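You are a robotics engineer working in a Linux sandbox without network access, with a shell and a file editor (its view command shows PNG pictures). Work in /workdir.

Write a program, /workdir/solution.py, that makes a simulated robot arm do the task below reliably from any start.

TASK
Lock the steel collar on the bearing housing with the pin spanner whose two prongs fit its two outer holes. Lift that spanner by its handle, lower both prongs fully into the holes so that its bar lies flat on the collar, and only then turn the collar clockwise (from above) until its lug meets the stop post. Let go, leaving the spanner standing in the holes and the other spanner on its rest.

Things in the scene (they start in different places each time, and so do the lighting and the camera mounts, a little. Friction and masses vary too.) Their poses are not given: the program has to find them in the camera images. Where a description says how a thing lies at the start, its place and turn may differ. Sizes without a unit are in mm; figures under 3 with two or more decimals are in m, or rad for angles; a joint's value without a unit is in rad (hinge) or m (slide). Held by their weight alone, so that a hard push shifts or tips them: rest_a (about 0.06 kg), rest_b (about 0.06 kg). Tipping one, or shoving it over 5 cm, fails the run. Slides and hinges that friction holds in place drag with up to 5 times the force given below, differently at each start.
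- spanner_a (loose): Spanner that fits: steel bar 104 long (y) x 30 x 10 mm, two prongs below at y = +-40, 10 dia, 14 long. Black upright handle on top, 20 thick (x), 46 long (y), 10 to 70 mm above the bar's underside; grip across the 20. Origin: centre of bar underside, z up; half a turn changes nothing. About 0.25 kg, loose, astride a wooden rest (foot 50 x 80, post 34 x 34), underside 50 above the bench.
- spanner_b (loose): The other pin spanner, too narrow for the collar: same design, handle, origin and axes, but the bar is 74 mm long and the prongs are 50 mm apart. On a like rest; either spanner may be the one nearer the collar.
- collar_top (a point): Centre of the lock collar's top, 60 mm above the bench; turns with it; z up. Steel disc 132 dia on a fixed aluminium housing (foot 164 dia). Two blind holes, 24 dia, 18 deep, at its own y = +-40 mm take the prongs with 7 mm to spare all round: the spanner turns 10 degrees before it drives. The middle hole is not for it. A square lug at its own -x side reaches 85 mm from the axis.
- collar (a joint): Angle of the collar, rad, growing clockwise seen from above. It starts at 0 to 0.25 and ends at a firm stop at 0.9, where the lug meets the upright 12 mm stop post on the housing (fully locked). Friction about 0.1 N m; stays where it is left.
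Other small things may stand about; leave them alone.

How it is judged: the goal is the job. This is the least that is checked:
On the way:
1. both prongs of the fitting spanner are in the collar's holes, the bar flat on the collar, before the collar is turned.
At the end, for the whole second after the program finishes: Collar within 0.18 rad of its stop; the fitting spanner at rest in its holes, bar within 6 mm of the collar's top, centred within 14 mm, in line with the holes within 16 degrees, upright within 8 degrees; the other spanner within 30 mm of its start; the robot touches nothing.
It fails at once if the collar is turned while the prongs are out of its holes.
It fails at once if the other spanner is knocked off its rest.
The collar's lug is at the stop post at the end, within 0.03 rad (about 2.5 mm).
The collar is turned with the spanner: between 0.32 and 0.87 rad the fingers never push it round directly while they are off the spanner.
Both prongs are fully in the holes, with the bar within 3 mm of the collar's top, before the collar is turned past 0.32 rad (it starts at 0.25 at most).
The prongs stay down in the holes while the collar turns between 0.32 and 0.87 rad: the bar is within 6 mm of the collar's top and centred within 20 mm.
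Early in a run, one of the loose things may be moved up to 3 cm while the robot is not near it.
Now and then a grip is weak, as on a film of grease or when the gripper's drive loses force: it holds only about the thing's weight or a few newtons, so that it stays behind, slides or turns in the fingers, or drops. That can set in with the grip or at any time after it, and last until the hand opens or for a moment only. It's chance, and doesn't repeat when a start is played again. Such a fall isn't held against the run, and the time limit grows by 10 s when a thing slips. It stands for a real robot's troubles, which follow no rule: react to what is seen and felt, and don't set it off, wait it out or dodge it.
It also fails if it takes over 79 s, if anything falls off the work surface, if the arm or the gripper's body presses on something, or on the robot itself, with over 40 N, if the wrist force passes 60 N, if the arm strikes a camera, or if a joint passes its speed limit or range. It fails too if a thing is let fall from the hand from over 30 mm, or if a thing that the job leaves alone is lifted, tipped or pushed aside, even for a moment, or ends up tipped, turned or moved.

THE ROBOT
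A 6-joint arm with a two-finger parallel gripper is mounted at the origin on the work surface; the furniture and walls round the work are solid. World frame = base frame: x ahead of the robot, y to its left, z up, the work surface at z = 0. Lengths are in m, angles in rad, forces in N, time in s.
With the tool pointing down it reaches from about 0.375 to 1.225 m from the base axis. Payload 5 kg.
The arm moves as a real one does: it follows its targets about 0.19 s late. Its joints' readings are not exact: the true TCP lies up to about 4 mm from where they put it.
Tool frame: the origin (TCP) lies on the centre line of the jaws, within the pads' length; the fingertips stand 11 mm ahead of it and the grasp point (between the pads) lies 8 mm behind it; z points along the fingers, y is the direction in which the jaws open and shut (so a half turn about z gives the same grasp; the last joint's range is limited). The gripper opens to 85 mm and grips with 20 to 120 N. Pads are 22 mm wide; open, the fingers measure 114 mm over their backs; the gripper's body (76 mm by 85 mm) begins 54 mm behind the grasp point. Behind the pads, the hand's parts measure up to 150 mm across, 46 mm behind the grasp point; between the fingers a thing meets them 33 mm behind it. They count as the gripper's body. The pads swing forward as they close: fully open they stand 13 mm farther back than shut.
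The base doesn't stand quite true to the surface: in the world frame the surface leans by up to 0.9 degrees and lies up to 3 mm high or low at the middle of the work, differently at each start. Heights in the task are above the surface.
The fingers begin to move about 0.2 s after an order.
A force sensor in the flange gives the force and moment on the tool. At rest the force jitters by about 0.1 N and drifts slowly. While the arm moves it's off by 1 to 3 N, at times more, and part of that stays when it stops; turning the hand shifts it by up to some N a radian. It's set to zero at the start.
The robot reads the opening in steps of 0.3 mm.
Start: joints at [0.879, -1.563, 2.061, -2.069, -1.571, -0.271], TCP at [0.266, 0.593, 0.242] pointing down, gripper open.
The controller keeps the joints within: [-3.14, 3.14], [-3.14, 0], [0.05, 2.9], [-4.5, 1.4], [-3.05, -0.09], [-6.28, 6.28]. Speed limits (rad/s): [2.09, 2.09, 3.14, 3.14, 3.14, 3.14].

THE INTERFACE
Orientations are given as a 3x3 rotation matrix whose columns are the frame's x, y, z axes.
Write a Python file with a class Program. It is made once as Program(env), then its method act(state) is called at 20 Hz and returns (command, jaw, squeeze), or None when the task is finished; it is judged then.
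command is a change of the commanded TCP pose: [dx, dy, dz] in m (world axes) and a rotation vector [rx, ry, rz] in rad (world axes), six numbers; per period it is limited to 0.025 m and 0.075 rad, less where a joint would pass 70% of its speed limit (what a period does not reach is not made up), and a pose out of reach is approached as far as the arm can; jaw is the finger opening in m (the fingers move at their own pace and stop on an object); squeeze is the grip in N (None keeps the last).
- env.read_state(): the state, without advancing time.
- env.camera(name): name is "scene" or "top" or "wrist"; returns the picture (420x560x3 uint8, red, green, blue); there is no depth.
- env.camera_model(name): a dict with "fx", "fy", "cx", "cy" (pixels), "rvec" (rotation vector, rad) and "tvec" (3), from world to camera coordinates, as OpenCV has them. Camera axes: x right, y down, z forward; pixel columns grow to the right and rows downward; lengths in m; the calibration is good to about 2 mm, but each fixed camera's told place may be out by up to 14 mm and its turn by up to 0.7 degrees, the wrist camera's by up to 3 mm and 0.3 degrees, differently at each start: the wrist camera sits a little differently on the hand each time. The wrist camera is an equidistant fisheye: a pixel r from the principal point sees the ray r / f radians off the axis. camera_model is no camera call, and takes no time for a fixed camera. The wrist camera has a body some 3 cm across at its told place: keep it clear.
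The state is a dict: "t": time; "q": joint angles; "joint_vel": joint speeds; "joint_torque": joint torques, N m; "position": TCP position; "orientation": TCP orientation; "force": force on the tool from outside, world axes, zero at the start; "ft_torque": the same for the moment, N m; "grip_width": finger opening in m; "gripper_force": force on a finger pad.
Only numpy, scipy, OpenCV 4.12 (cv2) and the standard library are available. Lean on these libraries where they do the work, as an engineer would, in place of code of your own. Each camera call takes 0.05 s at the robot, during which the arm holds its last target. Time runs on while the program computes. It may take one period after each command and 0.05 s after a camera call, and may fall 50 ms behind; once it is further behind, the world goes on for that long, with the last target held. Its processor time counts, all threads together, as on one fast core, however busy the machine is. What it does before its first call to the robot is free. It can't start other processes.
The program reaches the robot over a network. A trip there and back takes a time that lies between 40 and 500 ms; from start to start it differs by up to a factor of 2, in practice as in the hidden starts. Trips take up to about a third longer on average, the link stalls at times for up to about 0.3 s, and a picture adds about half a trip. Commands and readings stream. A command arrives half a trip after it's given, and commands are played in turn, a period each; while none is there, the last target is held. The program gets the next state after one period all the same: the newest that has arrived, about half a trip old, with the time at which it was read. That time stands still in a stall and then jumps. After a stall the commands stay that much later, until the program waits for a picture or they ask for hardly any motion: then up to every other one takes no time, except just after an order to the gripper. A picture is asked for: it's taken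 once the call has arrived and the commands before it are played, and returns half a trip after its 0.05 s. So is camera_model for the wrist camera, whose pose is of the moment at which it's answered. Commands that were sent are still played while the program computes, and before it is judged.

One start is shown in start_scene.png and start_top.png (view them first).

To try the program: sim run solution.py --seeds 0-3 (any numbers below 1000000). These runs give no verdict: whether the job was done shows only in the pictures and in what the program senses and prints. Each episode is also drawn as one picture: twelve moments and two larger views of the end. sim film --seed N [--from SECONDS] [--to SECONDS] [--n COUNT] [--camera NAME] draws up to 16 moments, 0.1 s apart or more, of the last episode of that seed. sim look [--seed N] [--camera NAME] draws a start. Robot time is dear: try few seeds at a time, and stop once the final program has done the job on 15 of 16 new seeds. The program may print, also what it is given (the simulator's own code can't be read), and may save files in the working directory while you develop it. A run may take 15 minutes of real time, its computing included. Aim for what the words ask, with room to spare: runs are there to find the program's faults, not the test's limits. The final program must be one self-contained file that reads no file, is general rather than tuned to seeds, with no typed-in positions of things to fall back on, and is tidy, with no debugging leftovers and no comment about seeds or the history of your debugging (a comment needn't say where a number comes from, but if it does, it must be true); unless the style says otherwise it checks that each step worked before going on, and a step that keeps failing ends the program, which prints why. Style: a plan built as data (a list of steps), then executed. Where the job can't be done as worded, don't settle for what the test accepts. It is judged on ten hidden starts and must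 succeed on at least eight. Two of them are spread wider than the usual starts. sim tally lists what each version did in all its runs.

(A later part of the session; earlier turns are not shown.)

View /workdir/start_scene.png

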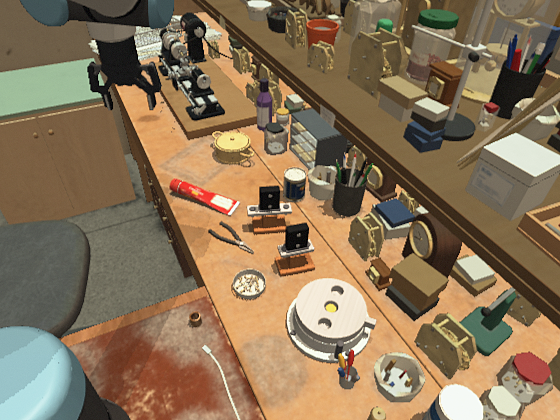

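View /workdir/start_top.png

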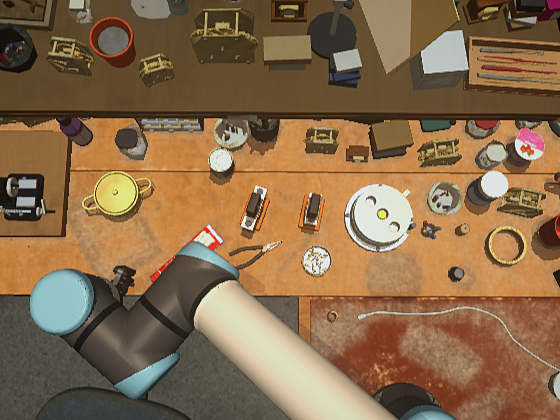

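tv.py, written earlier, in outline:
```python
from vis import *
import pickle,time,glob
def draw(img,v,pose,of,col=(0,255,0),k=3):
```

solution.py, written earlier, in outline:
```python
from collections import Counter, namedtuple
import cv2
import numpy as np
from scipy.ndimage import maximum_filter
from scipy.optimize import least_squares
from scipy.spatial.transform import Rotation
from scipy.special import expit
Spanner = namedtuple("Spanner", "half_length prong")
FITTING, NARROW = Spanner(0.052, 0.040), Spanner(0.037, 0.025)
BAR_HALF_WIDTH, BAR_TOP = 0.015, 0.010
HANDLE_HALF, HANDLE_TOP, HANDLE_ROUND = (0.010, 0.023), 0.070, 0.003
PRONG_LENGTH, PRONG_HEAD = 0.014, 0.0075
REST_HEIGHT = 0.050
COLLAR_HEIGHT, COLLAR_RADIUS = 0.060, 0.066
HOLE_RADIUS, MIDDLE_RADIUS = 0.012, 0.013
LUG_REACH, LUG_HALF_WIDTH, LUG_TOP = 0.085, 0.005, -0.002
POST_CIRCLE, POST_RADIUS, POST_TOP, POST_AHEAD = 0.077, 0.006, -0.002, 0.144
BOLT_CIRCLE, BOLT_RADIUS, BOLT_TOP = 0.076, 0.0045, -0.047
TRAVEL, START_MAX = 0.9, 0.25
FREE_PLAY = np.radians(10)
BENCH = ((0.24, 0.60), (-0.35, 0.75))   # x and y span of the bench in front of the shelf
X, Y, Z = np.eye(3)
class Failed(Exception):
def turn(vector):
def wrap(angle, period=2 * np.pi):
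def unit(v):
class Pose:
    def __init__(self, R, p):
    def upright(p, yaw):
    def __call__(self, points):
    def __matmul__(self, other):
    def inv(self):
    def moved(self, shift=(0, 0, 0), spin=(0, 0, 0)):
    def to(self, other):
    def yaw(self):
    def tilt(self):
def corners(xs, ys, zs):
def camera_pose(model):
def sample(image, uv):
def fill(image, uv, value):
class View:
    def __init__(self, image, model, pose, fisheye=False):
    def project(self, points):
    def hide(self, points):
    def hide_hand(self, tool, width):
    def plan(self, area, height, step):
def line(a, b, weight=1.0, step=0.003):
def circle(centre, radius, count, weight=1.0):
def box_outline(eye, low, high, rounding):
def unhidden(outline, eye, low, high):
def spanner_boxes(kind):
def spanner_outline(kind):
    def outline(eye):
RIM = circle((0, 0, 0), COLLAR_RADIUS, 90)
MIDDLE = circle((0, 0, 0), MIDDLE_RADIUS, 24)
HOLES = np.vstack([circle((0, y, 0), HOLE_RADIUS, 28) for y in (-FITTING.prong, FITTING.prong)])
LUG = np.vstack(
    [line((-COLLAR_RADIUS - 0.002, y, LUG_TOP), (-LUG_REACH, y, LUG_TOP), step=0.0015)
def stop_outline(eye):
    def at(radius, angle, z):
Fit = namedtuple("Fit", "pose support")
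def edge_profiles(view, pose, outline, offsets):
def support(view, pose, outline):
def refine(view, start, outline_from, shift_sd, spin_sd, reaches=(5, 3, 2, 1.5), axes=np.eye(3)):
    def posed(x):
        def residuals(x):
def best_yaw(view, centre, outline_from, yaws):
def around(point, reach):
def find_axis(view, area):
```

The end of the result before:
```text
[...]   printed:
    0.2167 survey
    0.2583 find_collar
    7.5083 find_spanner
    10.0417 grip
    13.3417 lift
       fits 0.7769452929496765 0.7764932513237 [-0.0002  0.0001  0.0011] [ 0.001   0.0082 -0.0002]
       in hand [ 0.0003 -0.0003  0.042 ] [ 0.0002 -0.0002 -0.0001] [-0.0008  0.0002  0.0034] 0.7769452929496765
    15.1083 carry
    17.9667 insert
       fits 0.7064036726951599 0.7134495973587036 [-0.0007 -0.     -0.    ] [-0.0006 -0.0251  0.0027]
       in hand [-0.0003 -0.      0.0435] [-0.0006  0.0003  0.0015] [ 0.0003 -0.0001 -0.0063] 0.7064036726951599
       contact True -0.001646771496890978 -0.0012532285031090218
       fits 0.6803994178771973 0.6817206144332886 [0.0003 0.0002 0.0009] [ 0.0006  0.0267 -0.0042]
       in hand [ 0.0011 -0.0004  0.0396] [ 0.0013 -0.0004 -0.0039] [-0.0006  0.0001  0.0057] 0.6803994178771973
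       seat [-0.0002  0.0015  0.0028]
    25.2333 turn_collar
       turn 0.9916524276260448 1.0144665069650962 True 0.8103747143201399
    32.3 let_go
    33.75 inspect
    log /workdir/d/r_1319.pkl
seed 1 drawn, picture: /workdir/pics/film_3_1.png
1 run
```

```bash
cd /workdir; cat > show.py <<'E'
from solution import *
from tv import draw,big
import pickle,sys
def load(n):
    S,L=pickle.load(open(f'd/r_{n}.pkl','rb'));return S,L
def view(s):
    v=View(s['im'],s['model'],Pose(*s['cam']),s['fisheye'])
    if s['fisheye']: v.hide_hand(Pose(s['st']['orientation'],s['st']['position']),s['st']['grip_width'])
    return v
if __name__=='__main__':
    S,L=load(sys.argv[1]);out=[]
    for i in map(int,sys.argv[2:]):
        s=S[i];v=view(s);B=cv2.resize(s['im'][...,::-1],None,fx=3,fy=3,interpolation=cv2.INTER_CUBIC)
        if i+1<len(S) and S[i+1]['spanner']: draw(B,v,Pose(*S[i+1]['spanner']),spanner_outline(FITTING))
        if s['locked']: draw(B,v,Pose(*s['locked']),lambda e:np.vstack([RIM,LUG,stop_outline(e)]),(0,0,255))
        out.append(B[200:1100,400:1300])
    out+=[out[0]*0]*(len(out)%2)
    cv2.imwrite('m.png',np.vstack([np.hstack(out[i:i+2]) for i in range(0,len(out),2)]))
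E
python3 show.py 1319 4 5 6 7; python3 -c "
from show import *
np.set_printoptions(precision=3,suppress=True)
S,L=load(1319)
for st,p,y in L[::2]:
  if 21.5<st['t']<33: print(round(st['t'],2),round(st['position'][2]*1e3,2),round(p[2]*1e3,2),round(Pose(st['orientation'],p).yaw,3),round(y,3),st['force'].round(1),st['ft_torque'].round(2),round(st['grip_width'],4),round(st['gripper_force'],1))
"
```

View /workdir/m.png

View /workdir/pics/film_3_1.png

```text
21.51 108.9 106.12 -2.498 -2.498 [-3.3  8.1 -2.4] [ 0.03  0.03 -0.14] 0.0196 39.2
21.6 107.92 105.92 -2.498 -2.498 [-2.8  7.8 -2.3] [ 0.02  0.04 -0.15] 0.0196 39.2
21.7 107.22 105.72 -2.498 -2.498 [-3.2  7.7 -2. ] [ 0.03  0.04 -0.14] 0.0196 39.2
21.81 106.79 105.52 -2.498 -2.498 [-2.7  7.7 -1.9] [ 0.04  0.04 -0.15] 0.0196 39.2
21.91 106.54 105.32 -2.498 -2.498 [-3.1  7.9 -2.3] [ 0.04  0.04 -0.15] 0.0196 39.2
22.01 106.32 105.12 -2.498 -2.498 [-2.9  8.  -2.5] [ 0.04  0.04 -0.15] 0.0196 39.2
22.1 106.12 104.92 -2.498 -2.498 [-2.9  8.1 -2.2] [ 0.03  0.04 -0.14] 0.0196 39.2
22.2 105.92 104.72 -2.498 -2.498 [-3.1  7.7 -1.9] [ 0.03  0.04 -0.14] 0.0196 39.2
22.32 105.69 104.52 -2.498 -2.498 [-2.8  7.6 -2.1] [ 0.04  0.04 -0.14] 0.0196 39.2
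22.41 105.5 104.32 -2.498 -2.498 [-3.1  8.1 -2.2] [ 0.03  0.04 -0.15] 0.0196 39.2
22.51 105.3 104.12 -2.498 -2.498 [-3.1  8.  -2. ] [ 0.03  0.05 -0.14] 0.0196 39.2
22.6 105.12 103.92 -2.498 -2.498 [-3.3  8.4 -1.7] [ 0.02  0.04 -0.15] 0.0196 39.2
22.71 104.9 103.72 -2.498 -2.498 [-3.   8.3 -2.2] [ 0.03  0.04 -0.14] 0.0196 39.2
22.81 104.7 103.52 -2.498 -2.498 [-2.7  8.3 -1.9] [ 0.02  0.04 -0.14] 0.0196 39.2
22.91 104.5 103.32 -2.498 -2.498 [-2.7  8.4 -1.8] [ 0.02  0.04 -0.15] 0.0196 39.2
23.0 104.33 103.12 -2.498 -2.498 [-3.2  8.2 -1.7] [ 0.03  0.05 -0.15] 0.0196 39.2
23.11 104.11 102.92 -2.498 -2.498 [-3.   8.7 -1.6] [ 0.03  0.06 -0.15] 0.0196 39.2
23.21 103.9 102.72 -2.498 -2.498 [-2.8  8.7 -1.8] [ 0.04  0.05 -0.14] 0.0196 39.2
23.31 103.71 102.52 -2.498 -2.498 [-2.8  8.  -1.8] [ 0.03  0.05 -0.15] 0.0196 39.2
23.42 103.49 102.32 -2.498 -2.498 [-2.7  8.3 -1.7] [ 0.03  0.03 -0.15] 0.0196 39.2
23.51 103.3 102.12 -2.498 -2.498 [-2.8  8.5 -1.7] [ 0.03  0.04 -0.15] 0.0196 39.2
23.61 103.11 101.92 -2.498 -2.498 [-2.8  8.5 -2.1] [ 0.03  0.05 -0.16] 0.0196 39.2
23.7 102.92 101.72 -2.498 -2.498 [-2.6  8.6 -2.3] [ 0.02  0.04 -0.15] 0.0196 39.2
23.81 102.7 101.52 -2.498 -2.498 [-2.6  8.1 -1.9] [ 0.03  0.05 -0.14] 0.0196 39.2
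23.89 102.53 101.32 -2.498 -2.498 [-2.4  8.2 -1.6] [ 0.05  0.04 -0.14] 0.0196 39.2
24.01 102.41 101.12 -2.498 -2.498 [-3.3  8.8  1.8] [ 0.13  0.39 -0.19] 0.0196 39.7
24.1 102.33 103.07 -2.498 -2.498 [-4.1  8.4  4.1] [ 0.16  0.63 -0.19] 0.0196 40.0
24.21 102.24 103.07 -2.498 -2.498 [-4.4  8.8  7. ] [ 0.15  0.89 -0.18] 0.0196 40.5
24.28 102.2 103.07 -2.498 -2.498 [-5.   8.9  9.7] [ 0.14  1.08 -0.18] 0.0196 40.8
24.4 102.14 103.07 -2.498 -2.498 [-5.6  9.2 13.4] [ 0.16  1.44 -0.17] 0.0196 41.3
24.5 102.11 103.07 -2.498 -2.498 [-6.5  9.4 16.9] [ 0.22  1.71 -0.15] 0.0196 41.8
25.48 102.91 103.07 -2.498 -2.498 [-2.6  8.4 -2.3] [ 0.03  0.04 -0.13] 0.0196 39.2
25.59 102.9 103.07 -2.498 -2.498 [-3.   8.3 -2.2] [ 0.04  0.03 -0.16] 0.0196 39.2
25.7 102.9 103.07 -2.498 -2.504 [-2.7  8.  -2.3] [ 0.03  0.03 -0.16] 0.0196 39.2
25.79 102.9 103.07 -2.498 -2.523 [-2.7  8.  -2.5] [ 0.03  0.05 -0.13] 0.0196 39.2
25.9 102.9 103.07 -2.498 -2.554 [-2.8  8.2 -2.1] [ 0.03  0.04 -0.14] 0.0193 63.5
26.0 102.9 103.07 -2.498 -2.592 [-2.7  8.1 -2.3] [ 0.02  0.03 -0.15] 0.0193 63.5
26.1 102.9 103.07 -2.498 -2.629 [-2.9  8.  -2.4] [ 0.04  0.04 -0.16] 0.0193 63.5
26.18 102.9 103.07 -2.498 -2.667 [-2.6  8.3 -2.5] [ 0.03  0.03 -0.14] 0.0193 63.5
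26.31 102.9 103.07 -2.502 -2.704 [-2.3  7.8 -2.5] [ 0.02  0.03 -0.13] 0.0193 63.5
26.4 102.91 103.07 -2.513 -2.742 [-2.6  8.  -2.9] [ 0.04  0.03 -0.14] 0.0193 63.5
26.5 102.91 103.07 -2.535 -2.779 [-2.8  8.1 -3.4] [ 0.04  0.02 -0.15] 0.0193 63.5
26.6 102.9 103.07 -2.566 -2.817 [-2.6  8.4 -2.5] [ 0.04  0.03 -0.17] 0.0193 63.6
26.71 102.9 103.07 -2.604 -2.855 [-3.1  8.  -2.2] [ 0.04  0.03 -0.15] 0.0193 63.6
26.79 102.9 103.07 -2.635 -2.892 [-2.4  8.1 -2.2] [ 0.03  0.04 -0.14] 0.0193 63.6
26.9 102.82 103.07 -2.674 -2.93 [-4.2 13.7 -0.4] [1.68 0.56 0.24] 0.0193 64.0
27.0 102.8 103.07 -2.71 -2.967 [-3.2 11.9 -1. ] [1.28 0.44 0.26] 0.0193 63.9
27.1 102.8 103.07 -2.747 -3.005 [-3.1 11.2 -1.1] [1.34 0.44 0.26] 0.0193 63.9
27.2 102.79 103.07 -2.784 -3.042 [-3.  11.8 -0.9] [1.38 0.46 0.25] 0.0193 63.9
27.3 102.79 103.07 -2.822 -3.08 [-3.4 12.3 -1.1] [1.45 0.49 0.26] 0.0193 63.9
27.4 102.78 103.07 -2.859 -3.118 [-2.9 13.1 -0.9] [1.51 0.49 0.25] 0.0193 63.9
27.5 102.78 103.07 -2.897 3.128 [-3.4 12.3 -0.8] [1.59 0.51 0.27] 0.0193 63.9
27.61 102.77 103.07 -2.938 3.091 [-2.2 13.  -0.3] [1.67 0.48 0.26] 0.0193 63.9
27.7 102.76 103.07 -2.972 3.053 [-1.9 12.8 -0.4] [1.74 0.48 0.27] 0.0193 63.9
27.79 102.76 103.07 -3.007 3.015 [-2.3 13.5 -0. ] [1.8  0.45 0.25] 0.0193 63.9
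27.9 102.76 103.07 -3.047 2.978 [-1.8 13.3 -1.6] [1.87 0.41 0.25] 0.0193 63.9
28.0 102.75 103.07 -3.085 2.941 [-1.6 13.  -0.4] [1.97 0.38 0.27] 0.0193 63.8
28.09 102.75 103.07 -3.119 2.909 [-0.8 13.7 -1. ] [2.04 0.32 0.26] 0.0193 63.8
28.2 102.75 103.07 3.123 2.89 [-0.9 14.4 -1.4] [2.16 0.32 0.28] 0.0193 63.8
28.3 102.74 103.07 3.086 2.884 [-0.6 14.3 -1.4] [2.23 0.26 0.27] 0.0193 63.8
28.39 102.75 103.07 3.051 2.882 [-0.  13.  -1.1] [2.28 0.21 0.3 ] 0.0193 63.8
28.5 102.75 103.07 3.011 2.878 [-0.  14.2 -1.1] [2.31 0.16 0.29] 0.0193 63.8
28.6 102.75 103.07 2.973 2.874 [ 0.3 13.7 -1.2] [2.38 0.16 0.27] 0.0193 63.8
28.7 102.76 103.07 2.939 2.87 [ 0.1 14.2 -2.2] [2.4  0.09 0.3 ] 0.0193 63.8
28.8 102.76 103.07 2.912 2.866 [ 0.5 14.1 -1.2] [2.4  0.04 0.27] 0.0193 63.8
28.89 102.76 103.07 2.897 2.862 [ 0.4 14.7 -1.4] [2.45 0.06 0.25] 0.0193 63.8
29.0 102.76 103.07 2.888 2.858 [ 1.  14.9 -1.5] [2.45 0.01 0.28] 0.0193 63.8
29.09 102.77 103.07 2.883 2.854 [ 1.1 14.9 -1.7] [2.44 0.02 0.26] 0.0193 63.8
29.2 102.77 103.07 2.878 2.85 [ 1.1 14.9 -1.4] [2.45 0.03 0.27] 0.0193 63.8
29.3 102.77 103.07 2.874 2.846 [ 0.5 14.8 -1.9] [ 2.46 -0.01  0.28] 0.0193 63.8
29.41 102.77 103.07 2.87 2.842 [ 0.4 14.8 -1.7] [2.46 0.02 0.27] 0.0193 63.8
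29.5 102.77 103.07 2.866 2.838 [ 0.6 14.8 -1.3] [2.47 0.02 0.26] 0.0193 63.8
29.6 102.77 103.07 2.862 2.834 [ 0.9 14.6 -0.9] [2.47 0.01 0.26] 0.0193 63.8
29.7 102.77 103.07 2.858 2.83 [ 0.8 14.4 -1.7] [ 2.48 -0.03  0.27] 0.0193 63.8
29.8 102.77 103.07 2.854 2.826 [ 0.5 14.  -1.6] [ 2.46 -0.01  0.27] 0.0193 63.7
29.89 102.77 103.07 2.85 2.822 [ 0.8 14.  -1.4] [ 2.48 -0.01  0.28] 0.0193 63.7
29.98 102.77 103.07 2.847 2.819 [ 0.7 14.1 -1.8] [2.46 0.   0.27] 0.0193 63.8
30.1 102.78 103.07 2.842 2.815 [ 0.1 14.1 -1.3] [ 2.48 -0.04  0.28] 0.0193 63.7
30.2 102.77 103.07 2.838 2.811 [ 0.4 14.5 -1.9] [ 2.49 -0.04  0.27] 0.0193 63.7
30.3 102.77 103.07 2.834 2.807 [ 0.7 14.8 -1.6] [ 2.5  -0.04  0.27] 0.0193 63.7
30.41 102.78 103.07 2.83 2.803 [ 0.9 15.1 -1.4] [ 2.52 -0.06  0.26] 0.0193 63.7
30.48 102.77 103.07 2.827 2.799 [ 1.1 15.3 -1.6] [ 2.52 -0.03  0.25] 0.0193 63.7
30.59 102.78 103.07 2.823 2.795 [ 1.1 14.9 -1.8] [ 2.52 -0.08  0.26] 0.0193 63.7
30.7 102.78 103.07 2.818 2.791 [ 1.1 15.3 -1.9] [ 2.51 -0.06  0.27] 0.0193 63.7
30.8 102.77 103.07 2.814 2.787 [ 1.3 14.9 -1.4] [ 2.53 -0.07  0.27] 0.0193 63.7
30.9 102.78 103.07 2.81 2.783 [ 1.1 14.4 -1.7] [ 2.51 -0.07  0.27] 0.0193 63.7
31.0 102.78 103.07 2.807 2.779 [ 1.6 14.4 -1.7] [ 2.51 -0.11  0.27] 0.0193 63.8
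31.1 102.78 103.07 2.803 2.775 [ 1.7 14.4 -1.8] [ 2.52 -0.1   0.25] 0.0193 63.7
31.2 102.78 103.07 2.799 2.771 [ 1.2 14.9 -1.4] [ 2.54 -0.1   0.27] 0.0193 63.7
31.31 102.78 103.07 2.794 2.767 [ 0.9 13.9 -1.7] [ 2.55 -0.09  0.28] 0.0193 63.7
31.4 102.78 103.07 2.791 2.763 [ 0.9 13.8 -1.6] [ 2.54 -0.09  0.28] 0.0193 63.7
31.5 102.78 103.07 2.787 2.759 [ 0.7 13.5 -1.3] [ 2.54 -0.12  0.29] 0.0193 63.7
31.6 102.79 103.07 2.783 2.755 [ 0.5 14.  -1.5] [ 2.55 -0.12  0.29] 0.0193 63.7
31.69 102.79 103.07 2.779 2.751 [ 0.4 14.2 -1.8] [ 2.56 -0.12  0.3 ] 0.0193 63.7
31.8 102.79 103.07 2.775 2.747 [ 0.5 14.4 -1.8] [ 2.55 -0.13  0.57] 0.0193 63.9
31.9 102.79 103.07 2.771 2.749 [ 0.5 14.1 -2. ] [ 2.53 -0.16  0.83] 0.0193 64.1
32.0 102.79 103.07 2.767 2.774 [ 1.  14.3 -1.6] [ 2.51 -0.17  1.08] 0.0193 64.4
32.1 102.8 103.07 2.763 2.802 [ 0.8 14.  -2.2] [ 2.46 -0.18  1.3 ] 0.0193 65.0
32.19 102.8 103.07 2.76 2.827 [ 0.8 13.8 -1.7] [ 2.42 -0.16  1.51] 0.0193 65.8
32.3 102.8 103.07 2.756 2.831 [ 0.7 13.4 -1.5] [ 2.35 -0.16  1.71] 0.0193 67.3
32.4 102.81 103.07 2.752 2.831 [ 0.8 13.6 -1.4] [ 2.33 -0.14  1.9 ] 0.0193 69.1
32.5 102.82 103.07 2.751 2.831 [ 0.6 13.8 -1.3] [ 2.31 -0.15  1.9 ] 0.0193 69.4
32.59 102.8 103.07 2.76 2.831 [ 0.7 13.6 -2.5] [ 2.42 -0.23  1.42] 0.0193 65.4
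32.7 102.79 103.07 2.783 2.831 [ 0.5 12.3 -1.4] [ 1.95 -0.06  0.13] 0.0193 63.7
32.79 102.84 103.07 2.804 2.831 [ 0.4  6.8 -2.7] [-0.01  0.01 -0.11] 0.0193 63.6
32.88 102.9 103.18 2.819 2.831 [ 0.7  6.6 -2.2] [ 0.04  0.02 -0.09] 0.0193 63.6
32.98 102.9 104.88 2.826 2.831 [0.4 6.8 0.3] [ 0.07  0.04 -0.09] 0.0206 0.0
```

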